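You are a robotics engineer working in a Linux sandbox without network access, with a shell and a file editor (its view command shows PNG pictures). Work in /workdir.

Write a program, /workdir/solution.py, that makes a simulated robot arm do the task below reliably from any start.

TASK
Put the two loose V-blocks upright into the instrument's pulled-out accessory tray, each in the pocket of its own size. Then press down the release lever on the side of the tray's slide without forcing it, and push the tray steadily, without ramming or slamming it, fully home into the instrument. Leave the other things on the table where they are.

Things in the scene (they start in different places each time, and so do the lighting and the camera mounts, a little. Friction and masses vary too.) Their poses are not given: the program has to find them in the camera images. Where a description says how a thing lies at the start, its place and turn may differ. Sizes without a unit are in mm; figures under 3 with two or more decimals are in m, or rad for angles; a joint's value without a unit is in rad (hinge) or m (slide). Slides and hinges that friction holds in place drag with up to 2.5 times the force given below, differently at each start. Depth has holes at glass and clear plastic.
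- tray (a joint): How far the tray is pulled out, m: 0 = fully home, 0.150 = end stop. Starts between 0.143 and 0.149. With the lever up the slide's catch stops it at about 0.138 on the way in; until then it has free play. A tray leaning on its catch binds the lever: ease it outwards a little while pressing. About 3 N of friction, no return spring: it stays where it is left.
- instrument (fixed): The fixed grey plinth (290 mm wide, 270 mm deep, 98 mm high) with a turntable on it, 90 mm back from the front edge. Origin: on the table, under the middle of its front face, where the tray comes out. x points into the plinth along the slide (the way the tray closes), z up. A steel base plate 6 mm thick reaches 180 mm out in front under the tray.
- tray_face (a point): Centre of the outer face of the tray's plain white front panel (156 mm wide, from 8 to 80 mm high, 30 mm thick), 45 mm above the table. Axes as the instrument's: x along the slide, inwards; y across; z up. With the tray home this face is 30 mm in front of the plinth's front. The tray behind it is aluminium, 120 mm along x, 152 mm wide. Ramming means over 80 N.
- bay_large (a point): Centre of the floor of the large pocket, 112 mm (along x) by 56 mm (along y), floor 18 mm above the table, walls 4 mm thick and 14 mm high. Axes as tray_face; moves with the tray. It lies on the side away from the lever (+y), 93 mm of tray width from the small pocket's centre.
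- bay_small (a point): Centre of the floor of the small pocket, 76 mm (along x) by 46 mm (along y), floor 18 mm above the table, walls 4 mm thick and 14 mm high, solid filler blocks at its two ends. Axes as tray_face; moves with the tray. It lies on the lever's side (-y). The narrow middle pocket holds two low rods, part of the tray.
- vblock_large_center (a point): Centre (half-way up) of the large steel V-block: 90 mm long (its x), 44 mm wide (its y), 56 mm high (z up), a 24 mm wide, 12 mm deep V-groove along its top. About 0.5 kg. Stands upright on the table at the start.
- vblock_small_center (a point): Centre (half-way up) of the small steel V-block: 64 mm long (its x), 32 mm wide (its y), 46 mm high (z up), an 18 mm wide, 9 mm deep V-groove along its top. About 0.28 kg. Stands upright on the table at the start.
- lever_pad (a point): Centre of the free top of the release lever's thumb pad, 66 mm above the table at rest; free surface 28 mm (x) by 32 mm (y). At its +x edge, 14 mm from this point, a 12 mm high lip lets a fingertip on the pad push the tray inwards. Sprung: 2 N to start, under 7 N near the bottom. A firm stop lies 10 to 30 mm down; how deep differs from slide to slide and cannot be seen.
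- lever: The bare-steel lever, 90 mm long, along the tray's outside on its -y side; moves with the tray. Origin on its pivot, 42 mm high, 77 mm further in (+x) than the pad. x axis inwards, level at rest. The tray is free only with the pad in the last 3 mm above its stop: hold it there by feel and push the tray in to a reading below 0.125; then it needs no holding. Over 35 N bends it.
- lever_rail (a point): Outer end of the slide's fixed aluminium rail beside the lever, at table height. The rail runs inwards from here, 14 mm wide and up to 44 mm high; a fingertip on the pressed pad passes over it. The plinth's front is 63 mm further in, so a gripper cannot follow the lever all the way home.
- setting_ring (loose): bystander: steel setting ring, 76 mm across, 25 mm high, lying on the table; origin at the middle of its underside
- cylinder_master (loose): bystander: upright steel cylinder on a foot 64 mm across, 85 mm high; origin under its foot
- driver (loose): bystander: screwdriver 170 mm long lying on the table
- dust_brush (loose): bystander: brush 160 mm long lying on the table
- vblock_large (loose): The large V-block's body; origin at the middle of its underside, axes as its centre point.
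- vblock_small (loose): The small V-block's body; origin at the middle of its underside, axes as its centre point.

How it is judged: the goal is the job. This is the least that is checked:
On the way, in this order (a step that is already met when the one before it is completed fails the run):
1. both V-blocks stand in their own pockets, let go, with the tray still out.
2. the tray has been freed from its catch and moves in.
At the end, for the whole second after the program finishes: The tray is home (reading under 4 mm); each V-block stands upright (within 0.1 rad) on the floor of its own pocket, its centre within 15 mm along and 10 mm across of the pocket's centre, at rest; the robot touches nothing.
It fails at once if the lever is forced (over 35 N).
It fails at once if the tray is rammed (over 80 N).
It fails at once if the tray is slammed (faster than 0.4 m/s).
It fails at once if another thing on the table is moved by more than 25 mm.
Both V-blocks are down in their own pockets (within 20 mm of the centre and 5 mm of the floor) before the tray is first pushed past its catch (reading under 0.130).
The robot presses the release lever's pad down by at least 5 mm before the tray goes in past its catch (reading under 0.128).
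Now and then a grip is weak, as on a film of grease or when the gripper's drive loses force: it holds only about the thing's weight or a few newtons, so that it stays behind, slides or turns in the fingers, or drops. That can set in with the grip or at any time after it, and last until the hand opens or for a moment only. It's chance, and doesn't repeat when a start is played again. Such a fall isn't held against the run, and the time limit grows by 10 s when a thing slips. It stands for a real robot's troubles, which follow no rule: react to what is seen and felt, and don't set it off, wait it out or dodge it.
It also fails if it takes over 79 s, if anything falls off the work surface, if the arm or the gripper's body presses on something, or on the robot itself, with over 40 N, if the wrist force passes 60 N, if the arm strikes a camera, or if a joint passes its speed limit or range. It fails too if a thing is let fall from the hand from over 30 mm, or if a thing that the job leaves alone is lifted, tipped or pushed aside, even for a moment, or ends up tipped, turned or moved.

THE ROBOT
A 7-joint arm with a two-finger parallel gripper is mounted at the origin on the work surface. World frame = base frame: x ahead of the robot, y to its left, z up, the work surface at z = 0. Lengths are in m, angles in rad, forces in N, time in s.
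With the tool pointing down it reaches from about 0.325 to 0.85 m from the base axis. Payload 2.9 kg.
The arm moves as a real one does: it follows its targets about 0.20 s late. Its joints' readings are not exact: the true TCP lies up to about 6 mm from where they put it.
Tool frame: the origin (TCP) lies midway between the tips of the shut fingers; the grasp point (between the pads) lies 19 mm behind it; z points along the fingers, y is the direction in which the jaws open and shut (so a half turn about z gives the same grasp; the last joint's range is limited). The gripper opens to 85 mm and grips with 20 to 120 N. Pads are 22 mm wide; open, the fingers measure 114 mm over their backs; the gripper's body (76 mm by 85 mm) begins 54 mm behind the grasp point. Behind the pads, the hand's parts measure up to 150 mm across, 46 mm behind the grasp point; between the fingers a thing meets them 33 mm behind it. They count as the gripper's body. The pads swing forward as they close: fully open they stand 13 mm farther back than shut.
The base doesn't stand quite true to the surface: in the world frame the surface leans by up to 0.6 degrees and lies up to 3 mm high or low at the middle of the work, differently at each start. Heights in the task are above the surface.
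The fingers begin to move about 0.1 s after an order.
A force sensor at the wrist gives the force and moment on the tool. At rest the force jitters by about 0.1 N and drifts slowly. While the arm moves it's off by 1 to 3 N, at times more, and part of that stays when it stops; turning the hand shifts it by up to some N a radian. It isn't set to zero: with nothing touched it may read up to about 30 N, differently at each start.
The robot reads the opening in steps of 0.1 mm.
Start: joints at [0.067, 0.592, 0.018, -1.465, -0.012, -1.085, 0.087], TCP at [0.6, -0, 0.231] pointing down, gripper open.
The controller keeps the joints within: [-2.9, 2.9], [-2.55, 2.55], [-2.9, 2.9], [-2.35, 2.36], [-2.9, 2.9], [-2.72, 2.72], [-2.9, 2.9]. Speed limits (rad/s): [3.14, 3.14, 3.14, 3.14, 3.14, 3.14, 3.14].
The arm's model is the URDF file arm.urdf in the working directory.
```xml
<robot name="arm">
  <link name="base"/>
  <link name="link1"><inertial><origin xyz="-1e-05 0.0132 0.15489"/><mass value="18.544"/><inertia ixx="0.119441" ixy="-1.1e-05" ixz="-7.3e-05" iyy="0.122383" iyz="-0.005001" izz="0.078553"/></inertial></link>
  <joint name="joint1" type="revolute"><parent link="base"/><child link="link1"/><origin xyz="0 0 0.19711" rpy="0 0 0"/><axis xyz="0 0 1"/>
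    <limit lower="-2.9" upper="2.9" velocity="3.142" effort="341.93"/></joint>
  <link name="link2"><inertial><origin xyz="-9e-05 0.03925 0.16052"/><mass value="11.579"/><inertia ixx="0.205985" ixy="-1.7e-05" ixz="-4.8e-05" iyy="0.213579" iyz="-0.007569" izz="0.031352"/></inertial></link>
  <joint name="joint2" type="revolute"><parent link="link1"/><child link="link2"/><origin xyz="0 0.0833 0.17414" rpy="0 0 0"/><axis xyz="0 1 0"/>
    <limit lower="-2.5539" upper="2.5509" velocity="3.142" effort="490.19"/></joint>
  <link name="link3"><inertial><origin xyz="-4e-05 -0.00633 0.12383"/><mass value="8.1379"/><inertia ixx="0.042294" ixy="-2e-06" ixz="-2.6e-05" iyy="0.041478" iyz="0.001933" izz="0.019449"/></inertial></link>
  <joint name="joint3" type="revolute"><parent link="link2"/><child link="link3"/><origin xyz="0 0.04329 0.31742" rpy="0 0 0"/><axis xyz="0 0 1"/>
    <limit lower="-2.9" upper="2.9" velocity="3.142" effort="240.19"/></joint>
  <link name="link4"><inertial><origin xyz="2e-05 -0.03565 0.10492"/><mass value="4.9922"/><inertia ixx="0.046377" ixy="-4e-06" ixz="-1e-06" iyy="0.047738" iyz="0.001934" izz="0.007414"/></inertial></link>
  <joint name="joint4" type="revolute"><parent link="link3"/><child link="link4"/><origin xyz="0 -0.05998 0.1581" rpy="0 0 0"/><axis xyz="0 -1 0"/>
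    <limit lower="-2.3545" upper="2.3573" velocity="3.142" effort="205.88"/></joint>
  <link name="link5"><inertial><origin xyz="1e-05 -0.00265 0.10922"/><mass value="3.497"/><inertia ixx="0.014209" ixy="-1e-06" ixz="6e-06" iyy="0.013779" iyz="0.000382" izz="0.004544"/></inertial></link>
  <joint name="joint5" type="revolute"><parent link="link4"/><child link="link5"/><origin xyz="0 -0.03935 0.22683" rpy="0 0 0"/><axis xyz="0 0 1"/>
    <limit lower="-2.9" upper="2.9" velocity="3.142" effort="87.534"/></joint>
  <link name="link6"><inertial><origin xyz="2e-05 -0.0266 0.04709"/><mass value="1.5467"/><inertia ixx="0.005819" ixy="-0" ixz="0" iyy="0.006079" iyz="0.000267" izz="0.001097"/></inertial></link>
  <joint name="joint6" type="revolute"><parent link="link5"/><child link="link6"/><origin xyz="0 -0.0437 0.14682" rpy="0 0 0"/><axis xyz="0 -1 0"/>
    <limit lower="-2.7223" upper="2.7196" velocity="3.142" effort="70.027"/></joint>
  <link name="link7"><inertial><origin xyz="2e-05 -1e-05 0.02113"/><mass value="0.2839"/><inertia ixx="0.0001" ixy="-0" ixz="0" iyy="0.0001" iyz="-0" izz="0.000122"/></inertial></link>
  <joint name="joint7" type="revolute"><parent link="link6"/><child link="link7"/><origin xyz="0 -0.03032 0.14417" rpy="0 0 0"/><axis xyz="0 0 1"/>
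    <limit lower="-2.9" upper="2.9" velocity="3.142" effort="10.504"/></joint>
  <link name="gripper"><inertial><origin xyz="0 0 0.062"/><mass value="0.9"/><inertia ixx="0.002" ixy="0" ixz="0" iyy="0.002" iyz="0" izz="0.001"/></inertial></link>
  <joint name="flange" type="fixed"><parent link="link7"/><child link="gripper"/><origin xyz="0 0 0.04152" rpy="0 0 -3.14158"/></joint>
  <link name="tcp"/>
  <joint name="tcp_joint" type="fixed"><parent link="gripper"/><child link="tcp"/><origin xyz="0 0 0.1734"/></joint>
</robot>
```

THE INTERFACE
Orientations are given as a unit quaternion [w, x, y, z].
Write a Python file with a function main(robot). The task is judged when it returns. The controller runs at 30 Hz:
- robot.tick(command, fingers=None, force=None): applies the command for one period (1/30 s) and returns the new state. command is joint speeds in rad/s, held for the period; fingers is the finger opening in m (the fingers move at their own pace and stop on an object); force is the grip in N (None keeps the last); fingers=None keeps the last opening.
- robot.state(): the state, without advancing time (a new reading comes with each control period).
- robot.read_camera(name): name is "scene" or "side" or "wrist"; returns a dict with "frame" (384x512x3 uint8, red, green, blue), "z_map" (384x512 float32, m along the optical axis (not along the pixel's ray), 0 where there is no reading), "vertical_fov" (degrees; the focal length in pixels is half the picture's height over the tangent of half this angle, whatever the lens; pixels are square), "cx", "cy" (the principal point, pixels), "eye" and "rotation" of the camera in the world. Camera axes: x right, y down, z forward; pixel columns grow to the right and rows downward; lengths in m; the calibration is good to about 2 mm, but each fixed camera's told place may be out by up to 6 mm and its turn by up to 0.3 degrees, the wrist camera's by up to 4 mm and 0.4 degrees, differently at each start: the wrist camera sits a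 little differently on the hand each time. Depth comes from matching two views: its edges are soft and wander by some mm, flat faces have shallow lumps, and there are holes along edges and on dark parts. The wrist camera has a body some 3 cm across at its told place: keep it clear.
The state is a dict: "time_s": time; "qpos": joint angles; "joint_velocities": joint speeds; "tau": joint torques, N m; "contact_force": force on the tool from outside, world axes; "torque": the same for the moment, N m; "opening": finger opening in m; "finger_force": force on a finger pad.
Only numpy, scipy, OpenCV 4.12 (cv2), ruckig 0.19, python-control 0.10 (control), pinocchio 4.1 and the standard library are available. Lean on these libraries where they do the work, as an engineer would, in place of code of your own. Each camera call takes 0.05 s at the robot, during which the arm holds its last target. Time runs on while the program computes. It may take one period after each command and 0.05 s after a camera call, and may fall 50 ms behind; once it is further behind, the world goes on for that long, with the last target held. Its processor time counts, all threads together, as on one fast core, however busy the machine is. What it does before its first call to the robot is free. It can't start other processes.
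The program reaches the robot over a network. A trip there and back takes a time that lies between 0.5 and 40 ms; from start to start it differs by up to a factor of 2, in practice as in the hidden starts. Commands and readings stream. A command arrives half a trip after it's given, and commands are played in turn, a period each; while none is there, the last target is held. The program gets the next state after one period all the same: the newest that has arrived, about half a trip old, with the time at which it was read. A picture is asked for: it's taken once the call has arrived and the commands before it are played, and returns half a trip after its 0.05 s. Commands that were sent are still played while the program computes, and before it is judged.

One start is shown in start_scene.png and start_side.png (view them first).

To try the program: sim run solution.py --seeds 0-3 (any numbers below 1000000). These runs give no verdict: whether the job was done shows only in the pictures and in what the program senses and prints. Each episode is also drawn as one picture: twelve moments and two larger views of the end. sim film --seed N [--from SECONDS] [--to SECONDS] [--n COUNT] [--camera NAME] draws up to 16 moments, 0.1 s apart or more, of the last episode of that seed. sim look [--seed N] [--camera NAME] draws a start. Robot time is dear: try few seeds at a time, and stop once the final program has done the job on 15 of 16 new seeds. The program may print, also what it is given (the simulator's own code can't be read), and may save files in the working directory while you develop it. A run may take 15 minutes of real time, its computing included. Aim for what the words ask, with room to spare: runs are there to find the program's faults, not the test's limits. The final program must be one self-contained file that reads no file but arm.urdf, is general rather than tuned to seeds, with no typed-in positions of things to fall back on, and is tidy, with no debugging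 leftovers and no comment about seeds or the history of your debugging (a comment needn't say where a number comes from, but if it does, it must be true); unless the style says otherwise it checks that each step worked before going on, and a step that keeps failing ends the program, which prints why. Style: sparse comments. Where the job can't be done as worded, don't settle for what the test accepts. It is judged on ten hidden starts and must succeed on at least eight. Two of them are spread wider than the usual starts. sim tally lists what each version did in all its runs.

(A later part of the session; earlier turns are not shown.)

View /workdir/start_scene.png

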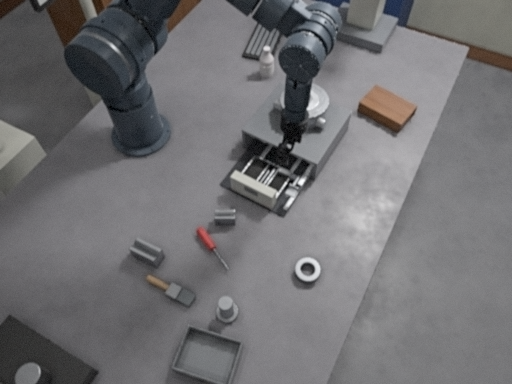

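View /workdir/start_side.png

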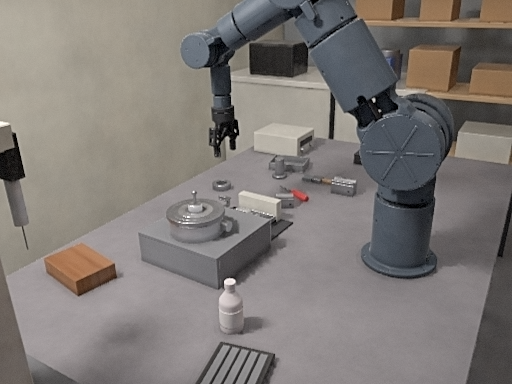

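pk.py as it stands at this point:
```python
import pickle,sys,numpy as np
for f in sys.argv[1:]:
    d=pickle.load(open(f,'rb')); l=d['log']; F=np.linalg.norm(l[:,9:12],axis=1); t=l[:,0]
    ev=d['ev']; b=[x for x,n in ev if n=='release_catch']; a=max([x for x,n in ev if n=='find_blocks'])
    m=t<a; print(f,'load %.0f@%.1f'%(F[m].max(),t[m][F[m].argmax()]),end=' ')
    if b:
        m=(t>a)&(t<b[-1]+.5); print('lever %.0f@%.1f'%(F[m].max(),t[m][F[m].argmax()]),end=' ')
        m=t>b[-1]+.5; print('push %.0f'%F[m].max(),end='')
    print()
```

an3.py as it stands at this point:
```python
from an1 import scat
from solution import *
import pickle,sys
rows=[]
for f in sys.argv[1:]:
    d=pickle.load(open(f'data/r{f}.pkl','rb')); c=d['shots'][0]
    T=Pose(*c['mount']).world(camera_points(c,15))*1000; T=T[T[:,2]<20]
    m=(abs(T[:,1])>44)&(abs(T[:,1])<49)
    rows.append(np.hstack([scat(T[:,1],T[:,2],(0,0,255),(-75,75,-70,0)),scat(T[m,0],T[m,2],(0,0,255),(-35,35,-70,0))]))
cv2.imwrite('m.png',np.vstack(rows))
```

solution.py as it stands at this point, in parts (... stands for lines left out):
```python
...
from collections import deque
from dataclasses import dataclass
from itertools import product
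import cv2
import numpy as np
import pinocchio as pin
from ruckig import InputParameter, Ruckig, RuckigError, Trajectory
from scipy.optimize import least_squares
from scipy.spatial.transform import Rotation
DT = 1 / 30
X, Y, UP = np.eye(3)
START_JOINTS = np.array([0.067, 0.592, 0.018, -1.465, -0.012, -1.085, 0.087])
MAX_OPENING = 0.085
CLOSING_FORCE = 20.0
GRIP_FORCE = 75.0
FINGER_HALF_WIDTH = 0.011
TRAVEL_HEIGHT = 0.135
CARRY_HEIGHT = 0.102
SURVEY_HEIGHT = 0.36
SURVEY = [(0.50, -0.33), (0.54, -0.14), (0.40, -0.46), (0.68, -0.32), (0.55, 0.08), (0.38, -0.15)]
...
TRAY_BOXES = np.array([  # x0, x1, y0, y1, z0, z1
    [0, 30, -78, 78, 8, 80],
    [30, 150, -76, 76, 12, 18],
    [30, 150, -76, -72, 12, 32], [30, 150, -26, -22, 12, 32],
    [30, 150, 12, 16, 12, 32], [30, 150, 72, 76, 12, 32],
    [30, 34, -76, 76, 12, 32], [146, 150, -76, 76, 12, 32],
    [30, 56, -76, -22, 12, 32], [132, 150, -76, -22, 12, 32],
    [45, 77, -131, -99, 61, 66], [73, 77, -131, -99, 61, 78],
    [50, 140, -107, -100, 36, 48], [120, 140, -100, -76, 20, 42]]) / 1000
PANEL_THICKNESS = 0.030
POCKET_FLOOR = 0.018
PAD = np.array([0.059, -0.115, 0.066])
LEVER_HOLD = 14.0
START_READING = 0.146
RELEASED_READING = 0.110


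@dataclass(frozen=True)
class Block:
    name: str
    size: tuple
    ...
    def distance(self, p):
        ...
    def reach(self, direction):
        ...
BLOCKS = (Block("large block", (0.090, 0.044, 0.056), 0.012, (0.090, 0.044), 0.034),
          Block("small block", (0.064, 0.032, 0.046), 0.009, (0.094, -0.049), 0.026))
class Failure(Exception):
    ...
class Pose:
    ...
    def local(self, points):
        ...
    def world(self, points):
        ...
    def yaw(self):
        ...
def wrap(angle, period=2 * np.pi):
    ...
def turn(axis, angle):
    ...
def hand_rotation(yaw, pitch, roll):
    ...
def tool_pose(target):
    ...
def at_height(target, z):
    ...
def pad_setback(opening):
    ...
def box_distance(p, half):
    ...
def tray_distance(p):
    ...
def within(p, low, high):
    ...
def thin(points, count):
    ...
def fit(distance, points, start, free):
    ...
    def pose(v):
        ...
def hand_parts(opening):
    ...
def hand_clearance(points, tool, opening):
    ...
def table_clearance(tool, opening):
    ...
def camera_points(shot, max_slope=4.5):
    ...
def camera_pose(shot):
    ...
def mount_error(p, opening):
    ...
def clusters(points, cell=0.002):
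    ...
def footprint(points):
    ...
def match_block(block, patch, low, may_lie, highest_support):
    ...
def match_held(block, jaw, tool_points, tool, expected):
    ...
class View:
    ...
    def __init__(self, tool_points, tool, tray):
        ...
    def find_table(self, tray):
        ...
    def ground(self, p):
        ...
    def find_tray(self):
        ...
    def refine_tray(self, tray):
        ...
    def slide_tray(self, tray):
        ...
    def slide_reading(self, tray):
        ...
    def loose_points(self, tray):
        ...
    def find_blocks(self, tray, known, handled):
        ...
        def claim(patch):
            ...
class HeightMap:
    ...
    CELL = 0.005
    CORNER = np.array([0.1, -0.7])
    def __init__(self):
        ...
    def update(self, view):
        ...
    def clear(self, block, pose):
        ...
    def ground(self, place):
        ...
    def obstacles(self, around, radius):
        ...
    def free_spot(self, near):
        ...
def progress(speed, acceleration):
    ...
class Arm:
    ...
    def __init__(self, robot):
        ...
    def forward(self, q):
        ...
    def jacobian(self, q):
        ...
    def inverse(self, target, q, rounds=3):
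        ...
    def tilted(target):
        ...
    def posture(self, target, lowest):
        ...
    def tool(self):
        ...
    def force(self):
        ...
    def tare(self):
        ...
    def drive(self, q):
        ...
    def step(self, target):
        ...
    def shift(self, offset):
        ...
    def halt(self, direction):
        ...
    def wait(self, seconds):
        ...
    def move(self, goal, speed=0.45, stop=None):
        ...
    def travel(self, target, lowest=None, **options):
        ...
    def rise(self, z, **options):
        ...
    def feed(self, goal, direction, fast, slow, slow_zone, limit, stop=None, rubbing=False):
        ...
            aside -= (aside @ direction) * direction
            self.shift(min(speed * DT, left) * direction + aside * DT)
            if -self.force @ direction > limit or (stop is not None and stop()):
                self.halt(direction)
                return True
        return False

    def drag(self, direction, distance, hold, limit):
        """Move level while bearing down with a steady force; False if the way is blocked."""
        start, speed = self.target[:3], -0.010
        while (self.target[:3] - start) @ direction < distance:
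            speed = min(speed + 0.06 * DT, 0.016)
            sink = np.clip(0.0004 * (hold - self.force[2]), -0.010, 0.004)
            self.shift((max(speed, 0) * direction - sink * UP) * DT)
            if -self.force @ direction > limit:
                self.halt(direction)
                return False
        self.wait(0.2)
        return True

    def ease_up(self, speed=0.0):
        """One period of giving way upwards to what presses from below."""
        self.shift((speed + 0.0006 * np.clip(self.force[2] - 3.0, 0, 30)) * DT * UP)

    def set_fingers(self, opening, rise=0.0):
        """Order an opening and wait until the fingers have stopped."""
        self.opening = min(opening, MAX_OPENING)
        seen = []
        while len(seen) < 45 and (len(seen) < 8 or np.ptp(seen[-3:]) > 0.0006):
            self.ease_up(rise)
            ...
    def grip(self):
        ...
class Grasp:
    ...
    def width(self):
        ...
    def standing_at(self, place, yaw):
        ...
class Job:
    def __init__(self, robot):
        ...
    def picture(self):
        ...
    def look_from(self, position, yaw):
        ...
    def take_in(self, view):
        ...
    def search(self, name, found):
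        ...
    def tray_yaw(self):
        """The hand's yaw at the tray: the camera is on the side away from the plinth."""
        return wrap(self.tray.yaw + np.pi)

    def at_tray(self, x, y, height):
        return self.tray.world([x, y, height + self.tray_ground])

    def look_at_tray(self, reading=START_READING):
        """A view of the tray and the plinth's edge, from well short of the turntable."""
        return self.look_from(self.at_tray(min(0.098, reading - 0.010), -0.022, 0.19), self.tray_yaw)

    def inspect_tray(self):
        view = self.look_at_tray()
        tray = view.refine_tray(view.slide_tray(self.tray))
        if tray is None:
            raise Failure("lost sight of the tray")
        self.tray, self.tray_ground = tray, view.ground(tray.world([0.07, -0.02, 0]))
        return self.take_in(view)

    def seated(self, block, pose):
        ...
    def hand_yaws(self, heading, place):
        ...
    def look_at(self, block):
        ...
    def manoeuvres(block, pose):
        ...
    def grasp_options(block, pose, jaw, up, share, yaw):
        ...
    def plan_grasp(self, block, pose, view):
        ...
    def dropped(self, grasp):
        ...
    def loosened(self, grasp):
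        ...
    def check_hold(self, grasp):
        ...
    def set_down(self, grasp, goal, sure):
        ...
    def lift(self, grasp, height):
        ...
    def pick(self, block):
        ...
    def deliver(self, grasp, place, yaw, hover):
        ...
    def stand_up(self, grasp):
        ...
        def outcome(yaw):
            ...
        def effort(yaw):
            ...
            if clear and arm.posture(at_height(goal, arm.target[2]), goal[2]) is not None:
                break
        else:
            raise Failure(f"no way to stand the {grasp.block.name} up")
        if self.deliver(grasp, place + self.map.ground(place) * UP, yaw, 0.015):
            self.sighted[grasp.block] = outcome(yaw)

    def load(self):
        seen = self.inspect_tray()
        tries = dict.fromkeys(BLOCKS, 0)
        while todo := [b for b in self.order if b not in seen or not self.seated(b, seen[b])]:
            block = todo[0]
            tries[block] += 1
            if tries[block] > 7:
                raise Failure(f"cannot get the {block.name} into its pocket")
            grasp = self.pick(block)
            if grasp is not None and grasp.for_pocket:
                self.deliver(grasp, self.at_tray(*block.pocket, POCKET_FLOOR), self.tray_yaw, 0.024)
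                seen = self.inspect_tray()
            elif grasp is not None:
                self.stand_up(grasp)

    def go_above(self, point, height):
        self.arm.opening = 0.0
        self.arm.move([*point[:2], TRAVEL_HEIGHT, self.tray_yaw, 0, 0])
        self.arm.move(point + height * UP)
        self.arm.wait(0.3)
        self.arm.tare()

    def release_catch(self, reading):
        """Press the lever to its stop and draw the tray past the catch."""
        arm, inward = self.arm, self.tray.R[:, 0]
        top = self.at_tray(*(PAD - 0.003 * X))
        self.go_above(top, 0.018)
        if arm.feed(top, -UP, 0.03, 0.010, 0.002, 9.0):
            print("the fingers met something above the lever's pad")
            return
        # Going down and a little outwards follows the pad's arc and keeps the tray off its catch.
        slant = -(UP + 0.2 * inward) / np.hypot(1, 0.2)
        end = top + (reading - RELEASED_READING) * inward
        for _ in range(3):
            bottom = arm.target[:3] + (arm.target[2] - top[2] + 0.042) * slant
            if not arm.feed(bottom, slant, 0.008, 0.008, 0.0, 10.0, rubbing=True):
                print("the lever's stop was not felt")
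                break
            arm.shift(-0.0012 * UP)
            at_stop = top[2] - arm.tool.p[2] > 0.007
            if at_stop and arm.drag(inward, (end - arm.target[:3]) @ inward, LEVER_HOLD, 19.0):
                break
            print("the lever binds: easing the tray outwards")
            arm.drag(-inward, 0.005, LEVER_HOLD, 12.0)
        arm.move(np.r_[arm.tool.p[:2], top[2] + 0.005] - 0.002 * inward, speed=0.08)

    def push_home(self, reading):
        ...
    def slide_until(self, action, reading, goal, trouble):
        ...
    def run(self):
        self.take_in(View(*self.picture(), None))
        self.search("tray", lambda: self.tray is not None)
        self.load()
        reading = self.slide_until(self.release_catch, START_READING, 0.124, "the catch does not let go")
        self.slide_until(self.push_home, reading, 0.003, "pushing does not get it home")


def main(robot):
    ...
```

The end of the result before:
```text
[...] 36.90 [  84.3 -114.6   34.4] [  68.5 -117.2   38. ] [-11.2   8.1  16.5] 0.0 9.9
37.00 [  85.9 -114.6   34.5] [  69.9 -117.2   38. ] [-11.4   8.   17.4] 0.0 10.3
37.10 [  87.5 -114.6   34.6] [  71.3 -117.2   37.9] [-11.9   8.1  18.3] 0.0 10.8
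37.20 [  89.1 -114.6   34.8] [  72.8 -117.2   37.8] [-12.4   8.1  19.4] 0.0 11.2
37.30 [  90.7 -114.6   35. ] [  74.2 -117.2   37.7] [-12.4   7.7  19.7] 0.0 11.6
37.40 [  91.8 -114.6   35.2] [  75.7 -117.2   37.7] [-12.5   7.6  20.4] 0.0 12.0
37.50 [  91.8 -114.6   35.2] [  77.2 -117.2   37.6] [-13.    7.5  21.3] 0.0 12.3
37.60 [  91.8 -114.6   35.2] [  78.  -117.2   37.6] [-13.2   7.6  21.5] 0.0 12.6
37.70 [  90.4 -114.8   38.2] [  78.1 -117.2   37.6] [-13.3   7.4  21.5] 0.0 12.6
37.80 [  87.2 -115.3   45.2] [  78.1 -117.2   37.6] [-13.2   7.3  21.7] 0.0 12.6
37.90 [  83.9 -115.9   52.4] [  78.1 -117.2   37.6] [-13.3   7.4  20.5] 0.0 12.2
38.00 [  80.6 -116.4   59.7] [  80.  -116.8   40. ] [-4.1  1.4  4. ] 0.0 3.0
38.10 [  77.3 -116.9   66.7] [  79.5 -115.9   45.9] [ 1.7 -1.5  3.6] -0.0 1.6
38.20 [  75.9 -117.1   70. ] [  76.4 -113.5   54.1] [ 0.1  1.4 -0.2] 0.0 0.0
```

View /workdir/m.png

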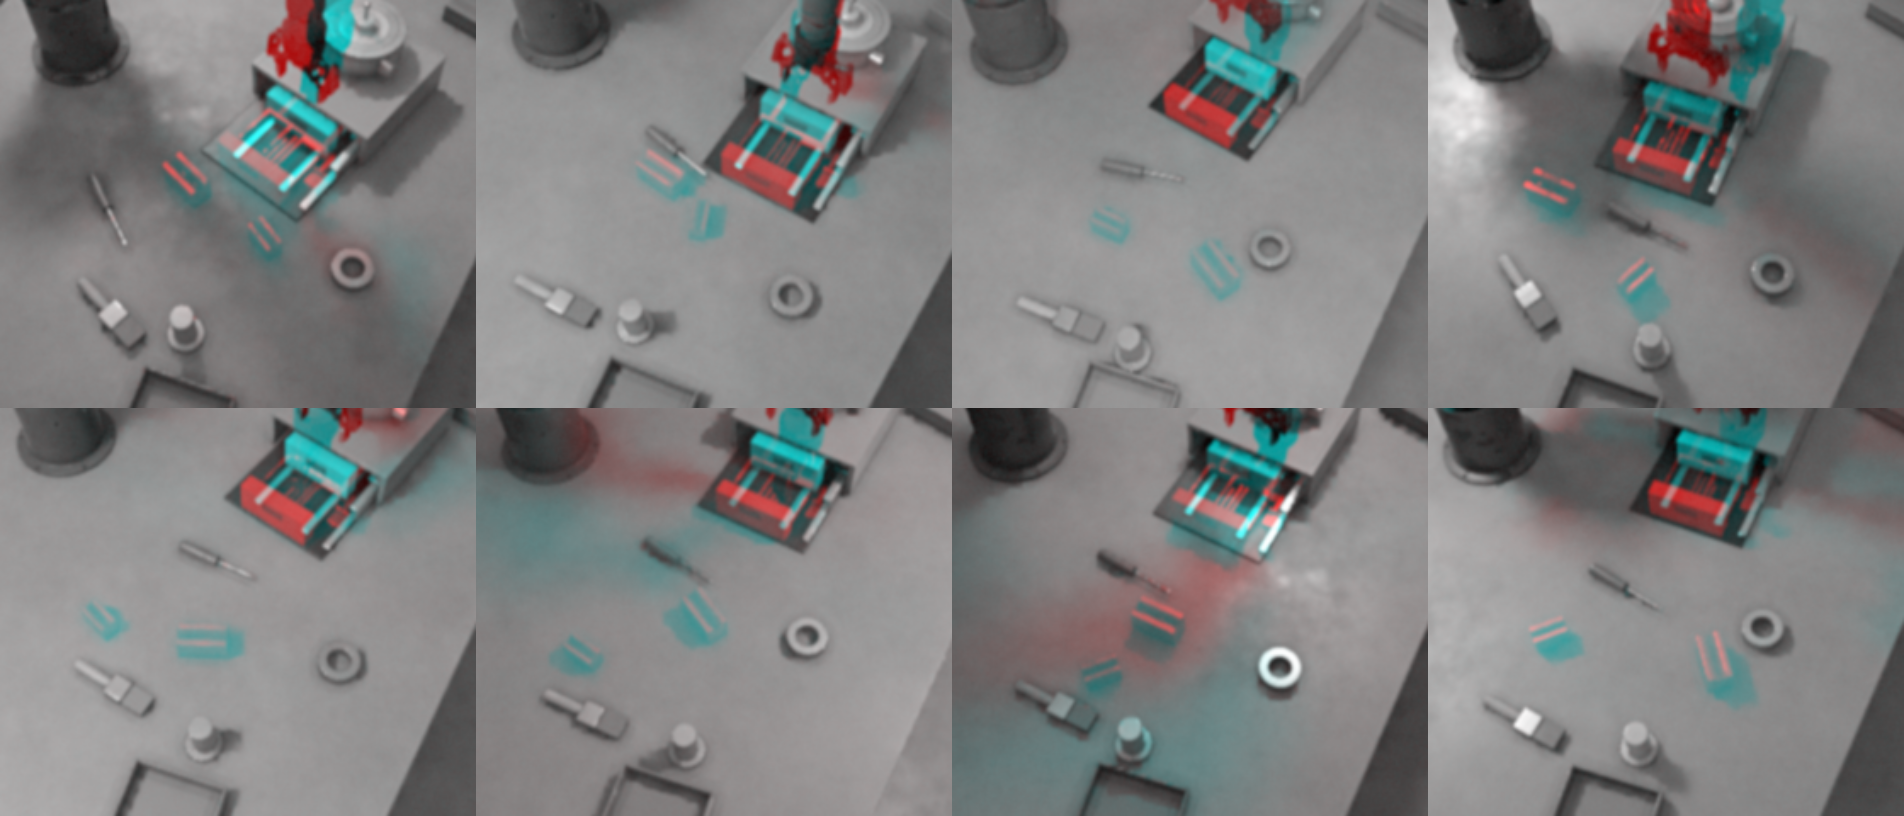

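```bash
cd /workdir; python3 - <<'E'
s=open('solution.py').read()
def rep(a,b,n=1):
    global s
    assert s.count(a)>=1,a
    s=s.replace(a,b)
def between(a,b,new):
    global s
    i=s.index(a); j=s.index(b,i); s=s[:i]+new+s[j:]
between("    def drag(","    def ease_up",'''    def drag(self, direction, distance, hold, limit):
        """Move level while bearing down with a steady force; False if the way is blocked."""
        start, across = self.tool.p, np.cross(UP, direction)
        speed = -0.010
        for _ in range(round((2.0 + distance / 0.010) / DT)):
            done = (self.tool.p - start) @ direction > distance
            speed = speed - 0.08 * DT if done else min(speed + 0.06 * DT, 0.015)
            if done and speed < -0.008:
                return True
            rise = np.clip(0.0007 * (self.force[2] - hold), -0.004, 0.012)
            aside = 0.0005 * (self.force @ across) * across
            self.shift((max(speed, 0) * direction + rise * UP + aside) * DT)
            if -self.force @ direction > limit:
                break
        self.halt(direction)
        return False

''')
rep("LEVER_HOLD = 14.0","LEVER_HOLD = 13.0")
rep("START_READING = 0.146\nRELEASED_READING = 0.110","RELEASED_READING = 0.117")
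rep("(end - arm.target[:3]) @ inward, LEVER_HOLD, 19.0)","(end - arm.tool.p) @ inward, LEVER_HOLD, 18.0)")
rep("arm.drag(-inward, 0.005, LEVER_HOLD, 12.0)","arm.drag(-inward, 0.001, LEVER_HOLD, 14.0)")
rep("def look_at_tray(self, reading=START_READING):","def look_at_tray(self, reading=np.inf):")
rep("        return self.take_in(view)\n\n    def seated","        return view\n\n    def seated")
between("    def load(self):","    def go_above",'''    def load(self):
        """Get both blocks seen standing in their pockets; returns how far the tray is out."""
        view = self.inspect_tray()
        seen = self.take_in(view)
        tries = dict.fromkeys(BLOCKS, 0)
        while todo := [b for b in self.order if b not in seen or not self.seated(b, seen[b])]:
            block = todo[0]
            tries[block] += 1
            if tries[block] > 7:
                raise Failure(f"cannot get the {block.name} into its pocket")
            grasp = self.pick(block)
            if grasp is not None and grasp.for_pocket:
                self.deliver(grasp, self.at_tray(*block.pocket, POCKET_FLOOR), self.tray_yaw, 0.024)
                view = self.inspect_tray()
                seen = self.take_in(view)
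            elif grasp is not None:
                self.stand_up(grasp)
        return view.slide_reading(self.tray)

''')
rep("        self.load()\n        reading = self.slide_until(self.release_catch, START_READING,","        reading = self.load()\n        reading = self.slide_until(self.release_catch, reading,")
open('solution.py','w').write(s)
E
cat > bind_tail.py <<'E'

def _ld(s):
    s.inspect_tray(); a=s.arm; inw=s.tray.R[:,0]; st=s.at_tray(-.023,0,.055); s.go_above(st,.04); a.feed(st,-UP,.06,.03,0,9.)
    a.feed(st+.04*inw,inw,.012,.012,0,14.,rubbing=True); a.wait(.3); a.move(a.target[:3]-.015*inw)
    return s.inspect_tray().slide_reading(s.tray)
Job.load=_ld
Job.push_home=lambda s,r:(_ for _ in ()).throw(Failure('test over'))
E
cat solution.py dev_tail.py bind_tail.py > dev_b.py; sim run dev_b.py --seeds 7,102,103,104 > out.txt;  grep -v -E "refine_tray|mount_error|find_b" out.txt | cut -c1-150;  python3 pk.py $(grep -h -o 'data/r.*pkl' out.txt)
```

```text
seed 7: ran (22.8 s, 0.05 s of it while the program computed)
  peaks (forces smoothed over 0.04 s; joint_speed as a share of its limit): {'wrist_N': 21.51, 'joint_speed': 0.46}
  printed:
      4.5 feed: False left [  0.4  -0.  -10.2] F[-0.4 -0.   0. ]
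      6.8 feed: True left [ 3.6 18.9  0.3] F[ -0.8 -15.5  -4.6]
      9.3 slide_reading: 136.2
     11.8 feed: False left [ 0.7 -1.8 -2.1] F[-0.4 -0.3 -0.2]
     16.1 feed: True left [ -0.4  -2.  -11.1] F[-2.2 -2.6 14. ]
     19.0 drag: True
     19.7 release_catch: None
     21.4 slide_reading: 109.2
    stopped: test over
    dips []
    log data/r26542162.pkl
seed 102: ran (20.14 s, 0.05 s of it while the program computed)
  peaks (forces smoothed over 0.04 s; joint_speed as a share of its limit): {'wrist_N': 23.62, 'joint_speed': 0.49}
  printed:
      4.5 feed: False left [  0.5   0.1 -10.1] F[ 0.4 -0.2 -0.5]
      6.9 feed: True left [ 2.5 17.1  0.2] F[ -2.  -16.6  -5.3]
      9.4 slide_reading: 136.9
     11.9 feed: False left [ 0.7  1.9 -2.1] F[-0.3 -0.4 -0.5]
     13.9 feed: True left [ -0.9  -5.5 -28.1] F[ 0.  -0.1 13.9]
     16.6 drag: True
     17.0 release_catch: None
     18.7 slide_reading: 111.5
    stopped: test over
    dips []
    log data/r26538074.pkl
seed 103: ran (24.22 s)
  peaks (forces smoothed over 0.04 s; joint_speed as a share of its limit): {'wrist_N': 26.58, 'joint_speed': 0.3}
  printed:
      7.1 feed: False left [  0.6  -0.1 -10. ] F[-0.1  0.4  0.1]
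      9.3 feed: True left [-1.1 19.4  1.2] F[  1.  -15.5  -7. ]
     11.8 slide_reading: 137.3
     14.3 feed: False left [ 0.6 -1.4 -2.1] F[ 0.   0.1 -0.3]
     17.7 feed: True left [  1.6  -3.9 -16. ] F[ 1.4 -2.5 12. ]
     20.6 drag: True
     21.1 release_catch: None
     22.8 slide_reading: 108.2
    stopped: test over
    dips []
    log data/r26542023.pkl
seed 104: ran (20.51 s, 0.05 s of it while the program computed)
  peaks (forces smoothed over 0.04 s; joint_speed as a share of its limit): {'wrist_N': 24.28, 'joint_speed': 0.5}
  printed:
      4.5 feed: False left [  0.5   0.1 -10.1] F[-0.3 -0.  -0.1]
      6.9 feed: True left [ 4.6 18.5  0.5] F[ -1.  -16.4  -3.5]
      9.4 slide_reading: 137.2
     11.9 feed: False left [ 0.8 -1.7 -2.1] F[-0.   0.  -0.2]
     14.2 feed: True left [ -0.6  -4.6 -25.5] F[-1.4 -2.9 12.7]
     16.9 drag: True
     17.4 release_catch: None
     19.1 slide_reading: 110.9
    stopped: test over
    dips []
    log data/r26538802.pkl
seed 7 drawn, picture: /workdir/pics/film_52_7.png
seed 102 drawn, picture: /workdir/pics/film_52_102.png
seed 103 drawn, picture: /workdir/pics/film_52_103.png
seed 104 drawn, picture: /workdir/pics/film_52_104.png
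4 run
Traceback (most recent call last):
  File "/workdir/pk.py", line 5, in <module>
    m=t<a; print(f,'load %.0f@%.1f'%(F[m].max(),t[m][F[m].argmax()]),end=' ')
                                     ~~~~~~~~^^
ValueError: zero-size array to reduction operation maximum which has no identity
```

```bash
cd /workdir; python3 - <<'E'
import pickle,numpy as np
for f in (26542162,26538074,26542023,26538802):
    d=pickle.load(open(f'data/r{f}.pkl','rb')); l=d['log']; t=[x for x,n in d['ev'] if n=='slide_reading'][0]; m=l[:,0]>t
    print(np.linalg.norm(l[m,9:12],axis=1).max().round(1), l[m,11].max().round(1))
E
sed -n '1,/^# -------------------------------------------------------------------- task/p' solution.py | sed -n '180,700p'
```

```text
21.9 20.1
23.8 20.6
26.5 23.4
24.4 20.2
    rays = np.c_[(u - shot["cx"]) / focal, (v - shot["cy"]) / focal, np.ones(len(u))]
    return rays * z[v, u, None]


def camera_pose(shot):
    return Pose(np.array(shot["eye"]), Rotation.from_quat(np.roll(shot["rotation"], -1)).as_matrix())


def mount_error(p, opening):
    """The wrist camera's offset in the tool frame, from where it sees the open pads."""
    pads = p[within(p, [-0.016, -0.056, -0.060], [0.018, 0.056, -0.015])]
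    inner = pads[within(pads, [-0.009, -1, -0.044], [-0.002, 1, -0.022]), 1]
    if min((inner < 0).sum(), (inner > 0).sum()) < 10:
        print("the pads are hard to see: using the wrist camera's told place")
        return np.zeros(3)
    y = (np.median(inner[inner < 0]) + np.median(inner[inner > 0])) / 2
    depth = np.abs(pads[:, 1] - y) - opening / 2
    pads = pads[(depth > 0.0015) & (depth < 0.0045)]
    x = np.median(pads[(pads[:, 2] > -0.044) & (pads[:, 0] > 0.003), 0])
    z = np.median(pads[within(pads, [x - 0.012, -1, -1], [x - 0.002, 1, -0.045]), 2])
    error = np.array([x - FINGER_HALF_WIDTH, y, z + 0.0375 + pad_setback(opening)])
    return np.clip(np.nan_to_num(error), -0.006, 0.006)


def clusters(points, cell=0.002):
    """Split points into patches that hang together as seen from above."""
    if len(points) < 50:
        return
    index = ((points[:, :2] - points[:, :2].min(axis=0)) / cell).astype(int) + 3
    grid = np.zeros(index.max(axis=0) + 4, np.uint8)
    grid[index[:, 0], index[:, 1]] = 1
    kernel = np.ones((3, 3), np.uint8)
    grid = cv2.morphologyEx(cv2.morphologyEx(grid, cv2.MORPH_CLOSE, kernel), cv2.MORPH_OPEN, kernel)
    count, labels, stats, _ = cv2.connectedComponentsWithStats(grid, connectivity=4)
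    labels = cv2.dilate(labels.astype(np.uint16), kernel)[index[:, 0], index[:, 1]]
    for label in range(1, count):
        if stats[label, cv2.CC_STAT_AREA] * cell ** 2 > 5e-4:
            yield points[labels == label]


def footprint(points):
    """Centre, length, width and heading of the smallest rectangle around the points."""
    centre, (a, b), angle = cv2.minAreaRect((points[:, :2] * 1000).astype(np.float32))
    heading = np.radians(angle) + (np.pi / 2 if b > a else 0)
    return np.array(centre) / 1000, max(a, b) / 1000, min(a, b) / 1000, heading


def match_block(block, patch, low, may_lie, highest_support):
    """The pose of the block's centre if a patch of points shows it, else None."""
    centre, length, width, heading = footprint(patch)
    size = np.array(block.size)
    if not (0.8 * size[2] < length < 1.3 * size[0] and 0.7 * size[1] < width < 1.5 * size[2]):
        return None
    if not may_lie:
        stances = [np.eye(3)]
    elif length > 0.82 * size[0]:
        stances = [turn(X, k * np.pi / 4) for k in (0, 2, -2, 4, 1, -1, 3, -3)]
    else:
        stances = [turn(UP, k * np.pi) @ turn(Y, np.pi / 2) for k in (0, 1)]
    top = np.percentile(patch[:, 2], 85)
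    if may_lie:
        # Only its lower flanks tell on which side a lying block has its groove.
        outline = np.array([length / 2 + 0.002, width / 2 + 0.002, 1])
        patch = np.r_[patch, low[within(Pose(np.r_[centre, 0], turn(UP, heading)).local(low), -outline, outline)]]
    p = thin(patch, 400)
    best, least = None, np.inf
    for stance in stances:
        start = Pose(np.r_[centre, top - block.reach(stance[2])], turn(UP, heading) @ stance)
        pose = fit(block.distance, p, start, list(range(6)))
        local = pose.local(p)
        misses = np.abs(block.distance(local))
        error = np.minimum(misses, 0.006).mean()
        covered = np.sort(np.ptp(local, axis=0) / size)[1] > 0.85 and np.mean(misses < 0.002) > 0.85
        supported = -0.005 < pose.p[2] - block.reach(pose.R[2]) < highest_support
        upright = pose.R[2, 2] > 0.98
        if error < least and covered and supported and (upright or may_lie):
            best, least = pose, error
            if upright and error < 0.0008:
                break
    return best


def match_held(block, jaw, tool_points, tool, expected):
    """The held block's pose in the tool frame, or None if it is not seen between the pads."""
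    half = block.size[jaw] / 2 - 0.001
    p = tool_points[within(tool_points, [-0.07, -half, -0.05], [0.075, half, 0.06])]
    p = p[(p - expected.p) @ tool.R[2] > 0.002 - block.reach(tool.R[2] @ expected.R)]
    p = thin(p[block.distance(expected.local(p)) < 0.02], 400)
    if len(p) < 200:
        return None
    pose = fit(block.distance, p, expected, [(jaw + 1) % 3, (jaw + 2) % 3, jaw + 3])
    return pose if np.mean(np.abs(block.distance(pose.local(p))) < 0.0012) > 0.4 else None


class View:
    """A wrist picture as points whose z is the height above the table."""

    def __init__(self, tool_points, tool, tray):
        hand = within(tool_points, [-0.045, -0.09, -1], [0.045, 0.09, 0.006])
        self.points = tool.world(tool_points[~hand])
        self.plane = self.find_table(tray)
        self.points[:, 2] -= self.ground(self.points)
        self.raised = self.points[self.points[:, 2] > 0.010]

    def find_table(self, tray):
        p = thin(self.points[np.abs(self.points[:, 2]) < 0.022], 3000)
        if tray is not None:
            p = p[~within(tray.local(p), [-0.01, -0.14, -1], [0.5, 0.14, 1])]
        if len(p) < 50:
            raise Failure("the table is not in view")
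        A = np.c_[p[:, :2], np.ones(len(p))]
        triples = np.random.default_rng(0).integers(len(p), size=(80, 3))
        planes = (np.linalg.pinv(A[triples]) @ p[triples, 2][..., None])[..., 0]
        support = (np.abs(planes @ A.T - p[:, 2]) < 0.0012).sum(axis=1)
        plane = planes[np.argmax(support * (np.hypot(planes[:, 0], planes[:, 1]) < 0.04))]
        for _ in range(2):
            near = np.abs(A @ plane - p[:, 2]) < 0.002
            plane = np.linalg.lstsq(A[near], p[near, 2], rcond=None)[0]
        return plane

    def ground(self, p):
        return p[..., :2] @ self.plane[:2] + self.plane[2]

    def find_tray(self):
        for patch in clusters(self.raised[np.abs(self.raised[:, 2] - 0.080) < 0.004]):
            centre, length, width, heading = footprint(patch)
            if not (0.145 < length < 0.168 and 0.022 < width < 0.042):
                continue
            sides = [turn(UP, heading + side * np.pi / 2) for side in (1, -1)]
            starts = [Pose(np.r_[centre, 0] - R[:, 0] * PANEL_THICKNESS / 2, R) for R in sides]
            behind = [within(s.local(self.raised), [0.04, -0.07, 0], [0.14, 0.07, 0.04]).sum() for s in starts]
            if max(behind) > 1500 + 2 * min(behind):
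                return self.refine_tray(starts[np.argmax(behind)])
        return None

    def refine_tray(self, tray):
        p = self.raised[self.raised[:, 2] > 0.021]
        p = thin(p[within(tray.local(p), [-0.015, -0.14, 0], [0.16, 0.09, 0.085])], 4000)
        p = p[tray_distance(tray.local(p)) < 0.006]
        if len(p) < 200:
            return None
        # Only points near an edge tell where the tray is.
        shifts = 0.006 * np.array([[1, 1, 0], [-1, -1, 0], [1, -1, 0], [-1, 1, 0]])
        rim = np.max([np.abs(tray_distance(tray.local(p) + s)) for s in shifts], axis=0) > 0.002
        return fit(tray_distance, thin(p[rim], 700), tray, [0, 1, 5])

    def slide_tray(self, tray):
        """The tray's pose after it has moved along its slide."""
        p = tray.local(self.raised)
        panel = p[within(p, [-0.02, -0.07, 0.077], [0.19, 0.07, 0.083]), 0]
        if len(panel) < 200:
            raise Failure("lost sight of the tray")
        bins = np.arange(-0.02, 0.22, 0.001)
        density = np.convolve(np.histogram(panel, bins)[0], np.ones(30), "valid")
        panel = panel[np.abs(panel - bins[np.argmax(density)] - 0.015) < 0.020]
        return Pose(tray.world((np.percentile(panel, 2) - 0.001) * X), tray.R)

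    def slide_reading(self, tray):
        """How far the tray is out: the gap between its panel and the plinth."""
        p = tray.local(self.raised)
        top = p[within(p, [0.0, -0.12, 0.094], [0.22, 0.12, 0.102]), 0]
        if len(top) < 200:
            raise Failure("the plinth is not in view")
        return np.partition(top, 60)[60] - PANEL_THICKNESS

    def loose_points(self, tray):
        """The raised points that are not part of the instrument."""
        p = self.raised[self.raised[:, 2] < 0.15]
        if tray is None:
            return p
        local = tray.local(p)
        plinth = within(local, [0.165, -0.155, 0], [0.47, 0.155, 1])
        rail = within(local, [0.04, -0.135, 0], [0.18, -0.075, 0.052])
        body = within(local, [0.0, -0.08, 0], [0.18, 0.08, 0.027])
        keep = ~(plinth | rail | body)
        near = keep & within(local, [-0.01, -0.14, 0], [0.16, 0.085, 0.087])
        keep[near] = tray_distance(local[near]) > 0.0055
        return p[keep]

    def find_blocks(self, tray, known, handled):
        """Poses of the blocks in view; where they were last seen helps to part touching ones."""
        found = {}
        loose = self.loose_points(tray)
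        tall = loose[:, 2] > 0.027

        def claim(patch):
            on_tray = tray is not None and within(tray.local(patch[0]), [-0.06, -0.2, 0], [0.24, 0.15, 1])
            for block in (b for b in BLOCKS if b not in found):
                moved = block in handled
                pose = match_block(block, patch, loose[~tall], moved, 0.1 if moved and on_tray else 0.012)
                if pose is not None:
                    found[block] = pose
                    return True
            return False

        for patch in clusters(loose[tall]):
            if claim(patch):
                continue
            for block, pose in known.items():
                own = block.distance(pose.local(patch)) < 0.003
                if 0.15 < own.mean() < 0.85:
                    for part in (*clusters(patch[own]), *clusters(patch[~own])):
                        claim(part)
        return found


class HeightMap:
    """The table's level, and the height of what stands on it, as last seen at each place."""
    CELL = 0.005
    CORNER = np.array([0.1, -0.7])

    def __init__(self):
        self.heights = np.full((180, 250), -1.0)
        self.levels = np.zeros_like(self.heights)
        self.places = (np.indices(self.heights.shape).transpose(1, 2, 0) + 0.5) * self.CELL + self.CORNER

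    def update(self, view):
        p = view.points[::2]
        index = np.floor((p[:, :2] - self.CORNER) / self.CELL).astype(int)
        inside = within(index, -1, self.heights.shape)
        seen = np.full(self.heights.shape, -1.0)
        np.maximum.at(seen, tuple(index[inside].T), p[inside, 2])
        self.heights = np.where(seen > -1, seen, self.heights)
        self.levels = np.where(seen > -1, view.ground(self.places), self.levels)

    def clear(self, block, pose):
        """Forget a block that has been lifted off the bare table."""
        if pose.p[2] - block.reach(pose.R[2]) < 0.003:
            level = np.dstack([self.places, np.full_like(self.heights, pose.p[2])])
            self.heights[box_distance(pose.local(level), np.array(block.size) / 2) < 0.008] = 0.0

    def ground(self, place):
        return self.levels[tuple(((place[:2] - self.CORNER) / self.CELL).astype(int))]

    def obstacles(self, around, radius):
        near = (self.heights > 0.010) & (np.linalg.norm(self.places - around[:2], axis=-1) < radius)
        return np.c_[self.places[near], self.heights[near]]

    def free_spot(self, near):
        """A place within easy reach that was seen to have bare table all around it."""
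        bare = cv2.medianBlur((np.abs(self.heights) < 0.0045).astype(np.uint8), 3)
        room = cv2.distanceTransform(bare, cv2.DIST_L2, 3) * self.CELL
        reach = np.linalg.norm(self.places, axis=-1)
        score = (np.minimum(room, 0.13) - 0.2 * np.linalg.norm(self.places - near[:2], axis=-1)
                 - 0.5 * np.maximum(np.abs(reach - 0.56) - 0.04, 0))
        score[(room < 0.06) | (reach < 0.44) | (reach > 0.68)] = -np.inf
        if not np.isfinite(score.max()):
            raise Failure("no free place on the table to stand a block up")
        return np.r_[self.places[np.unravel_index(np.argmax(score), score.shape)], 0]


# ------------------------------------------------------------------ motion

def progress(speed, acceleration):
    """A smooth run from 0 to 1, one value per period."""
    order, path = InputParameter(1), Trajectory(1)
    order.current_position, order.target_position = [0.0], [1.0]
    order.max_velocity, order.max_acceleration = [speed], [acceleration]
    # Ruckig can fail right on the border between two shapes of profile.
    for sharpness in (6.7, 6.3, 5.9):
        order.max_jerk = [sharpness * acceleration]
        try:
            Ruckig(1).calculate(order, path)
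        except RuckigError:
            continue
        return [path.at_time(t)[0][0] for t in np.arange(DT, path.duration + DT, DT)]
    raise Failure("could not plan a move")


class Arm:
    """Cartesian control of the TCP; a target is x, y, z, yaw, pitch, roll."""

    def __init__(self, robot):
        self.model = pin.buildModelFromUrdf("arm.urdf")
        self.data = self.model.createData()
        self.frame = self.model.getFrameId("tcp")
        self.robot = robot
        self.state = robot.state()
        # The arm may sag at first, so its reading is not the target that the controller holds.
        reading = np.array(self.state["qpos"])
        self.q = START_JOINTS if np.abs(reading - START_JOINTS).max() < 0.04 else reading
        start = self.forward(self.q)
        self.target = np.r_[start.p, start.yaw, 0.0, 0.0]
        self.opening = MAX_OPENING
        self.squeeze = GRIP_FORCE
        self.forces = deque([np.array(self.state["contact_force"])], maxlen=4)
        self.zero = self.forces[0]

    def forward(self, q):
        pin.framesForwardKinematics(self.model, self.data, q)
        placement = self.data.oMf[self.frame]
        return Pose(placement.translation.copy(), placement.rotation.copy())

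    def jacobian(self, q):
        return pin.computeFrameJacobian(self.model, self.data, q, self.frame, pin.LOCAL_WORLD_ALIGNED)

    def inverse(self, target, q, rounds=3):
        """Joints near q that reach the target; the elbow drifts back to the middle."""
        goal = tool_pose(target)
        for _ in range(rounds):
            now, J = self.forward(q), self.jacobian(q)
            error = np.r_[goal.p - now.p, pin.log3(goal.R @ now.R.T)]
            drift = np.array([0, 0, 0 if self.tilted(target) else -0.01 * q[2], 0, 0, 0, 0])
            change = drift + J.T @ np.linalg.solve(J @ J.T + 1e-5 * np.eye(6), error - J @ drift)
            q = q + change / max(1.0, np.abs(change).max() / 0.3)
        return q

    @staticmethod
    def tilted(target):
        return np.hypot(*target[4:]) > 0.2

    def posture(self, target, lowest):
        """Joints at the target from which the tool can go straight down to a height, or None."""
        bearing = np.arctan2(target[1], target[0])
        for swivel, bend in product((0, 0.7, -0.7, 1.2, -1.2), (-1.1, 0.8)):
            guess = np.array([bearing - 0.7 * swivel, 0.8, swivel, -1.5, 0, bend, wrap(bearing - target[3])])
            path = [self.inverse(target, guess, 18)]
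            for z in np.linspace(target[2], lowest, 9):
                path.append(self.inverse(at_height(target, z), path[-1], 2))
            path = np.array(path)
            reached = np.linalg.norm(self.forward(path[-1]).p - [*target[:2], lowest]) < 0.001
            in_range = np.all(np.abs(path) < self.model.upperPositionLimit - 0.1)
            smooth = np.abs(np.diff(path, axis=0)).max() < 0.15 and np.abs(path[:, 5]).min() > 0.2
            if reached and in_range and smooth and np.abs(path[:, [2, 4]]).max() < 2.0:
                return path[1]
        return None

    @property
    def tool(self):
        return self.forward(np.array(self.state["qpos"]))

    @property
    def force(self):
        return self.forces[-1] - self.zero

    def tare(self):
        self.zero = np.mean(self.forces, axis=0)

    def drive(self, q):
        limit = self.model.upperPositionLimit - 0.04
        speed = (np.clip(q, -limit, limit) - self.q) / DT
        speed /= max(1.0, np.abs(speed).max() / 2.5)
        self.state = self.robot.tick(speed, fingers=self.opening, force=self.squeeze)
        self.q = self.q + speed * DT
        self.forces.append(np.array(self.state["contact_force"]))

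    def step(self, target):
        self.target = np.array(target)
        self.drive(self.inverse(target, self.q))

    def shift(self, offset):
        self.step(self.target + np.r_[offset, 0, 0, 0])

    def halt(self, direction):
        """Take back the travel along a direction that the arm has not yet made."""
        self.shift(((self.tool.p - self.target[:3]) @ direction) * direction)

    def wait(self, seconds):
        for _ in range(round(seconds / DT)):
            self.step(self.target)

    def move(self, goal, speed=0.45, stop=None):
        """Straight move to a target or a position; brakes and returns False as soon as stop() holds."""
        start = self.target
        way = np.r_[goal, start[len(goal):]] - start
        sizes = np.array([np.linalg.norm(way[:3]), abs(way[3]), np.hypot(*way[4:])]) + 1e-9
        if sizes.max() < 1e-5:
            return True
        for share in progress(min([speed, 1.6, 0.8] / sizes), min([1.3, 5.0, 3.0] / sizes)):
            last = self.target
            self.step(start + share * way)
            if stop is not None and stop():
                pace = self.target - last
                for fade in (0.75, 0.5, 0.25):
                    self.step(self.target + fade * pace)
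                return False
        return True

    def travel(self, target, lowest=None, **options):
        """A move in free air; a tilted hand is turned joint by joint, past the wrist's singularity."""
        if not (self.tilted(target) or self.tilted(self.target)):
            return self.move(target, **options)
        q_start, start = self.q, self.target[:3]
        q_end = self.posture(target, target[2] if lowest is None else lowest)
        if q_end is None:
            raise Failure("the arm cannot take the pose that is needed")
        size = max(np.abs(q_end - q_start).max() / 1.4, np.linalg.norm(target[:3] - start) / 0.35, 0.05)
        for share in progress(1 / size, 2.5 / size):
            q = q_start + share * (q_end - q_start)
            for _ in range(4):
                error = start + share * (target[:3] - start) - self.forward(q).p
                q[[0, 1, 3]] += np.linalg.solve(self.jacobian(q)[:3, [0, 1, 3]], error)
            self.drive(q)
        self.target = np.array(target)
        return True

    def rise(self, z, **options):
        return self.move([*self.target[:2], max(z, self.target[2])], **options)

    def feed(self, goal, direction, fast, slow, slow_zone, limit, stop=None, rubbing=False):
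        """Move along a direction to the goal, feeling ahead; True if it was stopped early.

        In free air it is steered onto the line; while rubbing it yields to side forces.
        """
        speed = 0.0
        while (left := (goal - self.target[:3]) @ direction) > 1e-5:
            allowed = np.sqrt(slow ** 2 + 2 * 0.25 * max(left - slow_zone, 0))
            speed = min(speed + 0.5 * DT, fast, allowed)
            aside = 0.0002 * self.force if rubbing else 2.0 * np.clip(goal - self.tool.p, -0.003, 0.003)
            aside -= (aside @ direction) * direction
            self.shift(min(speed * DT, left) * direction + aside * DT)
            if -self.force @ direction > limit or (stop is not None and stop()):
                self.halt(direction)
                return True
        return False

    def drag(self, direction, distance, hold, limit):
        """Move level while bearing down with a steady force; False if the way is blocked."""
        start, across = self.tool.p, np.cross(UP, direction)
        speed = -0.010
        for _ in range(round((2.0 + distance / 0.010) / DT)):
            done = (self.tool.p - start) @ direction > distance
            speed = speed - 0.08 * DT if done else min(speed + 0.06 * DT, 0.015)
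            if done and speed < -0.008:
                return True
            rise = np.clip(0.0007 * (self.force[2] - hold), -0.004, 0.012)
            aside = 0.0005 * (self.force @ across) * across
            self.shift((max(speed, 0) * direction + rise * UP + aside) * DT)
            if -self.force @ direction > limit:
                break
        self.halt(direction)
        return False

    def ease_up(self, speed=0.0):
        """One period of giving way upwards to what presses from below."""
        self.shift((speed + 0.0006 * np.clip(self.force[2] - 3.0, 0, 30)) * DT * UP)

    def set_fingers(self, opening, rise=0.0):
        """Order an opening and wait until the fingers have stopped."""
        self.opening = min(opening, MAX_OPENING)
        seen = []
        while len(seen) < 45 and (len(seen) < 8 or np.ptp(seen[-3:]) > 0.0006):
            self.ease_up(rise)
            seen.append(self.state["opening"])

    def grip(self):
        """Close gently and rise a little, as the pads swing forward on closing; returns the opening."""
        self.squeeze = CLOSING_FORCE
        self.set_fingers(0.0, rise=0.006)
        for force in np.linspace(CLOSING_FORCE, GRIP_FORCE, 5)[[1, 2, 3, 4, 4]]:
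            self.squeeze = force
            self.ease_up(0.008)
        return self.state["opening"]


# -------------------------------------------------------------------- task
```

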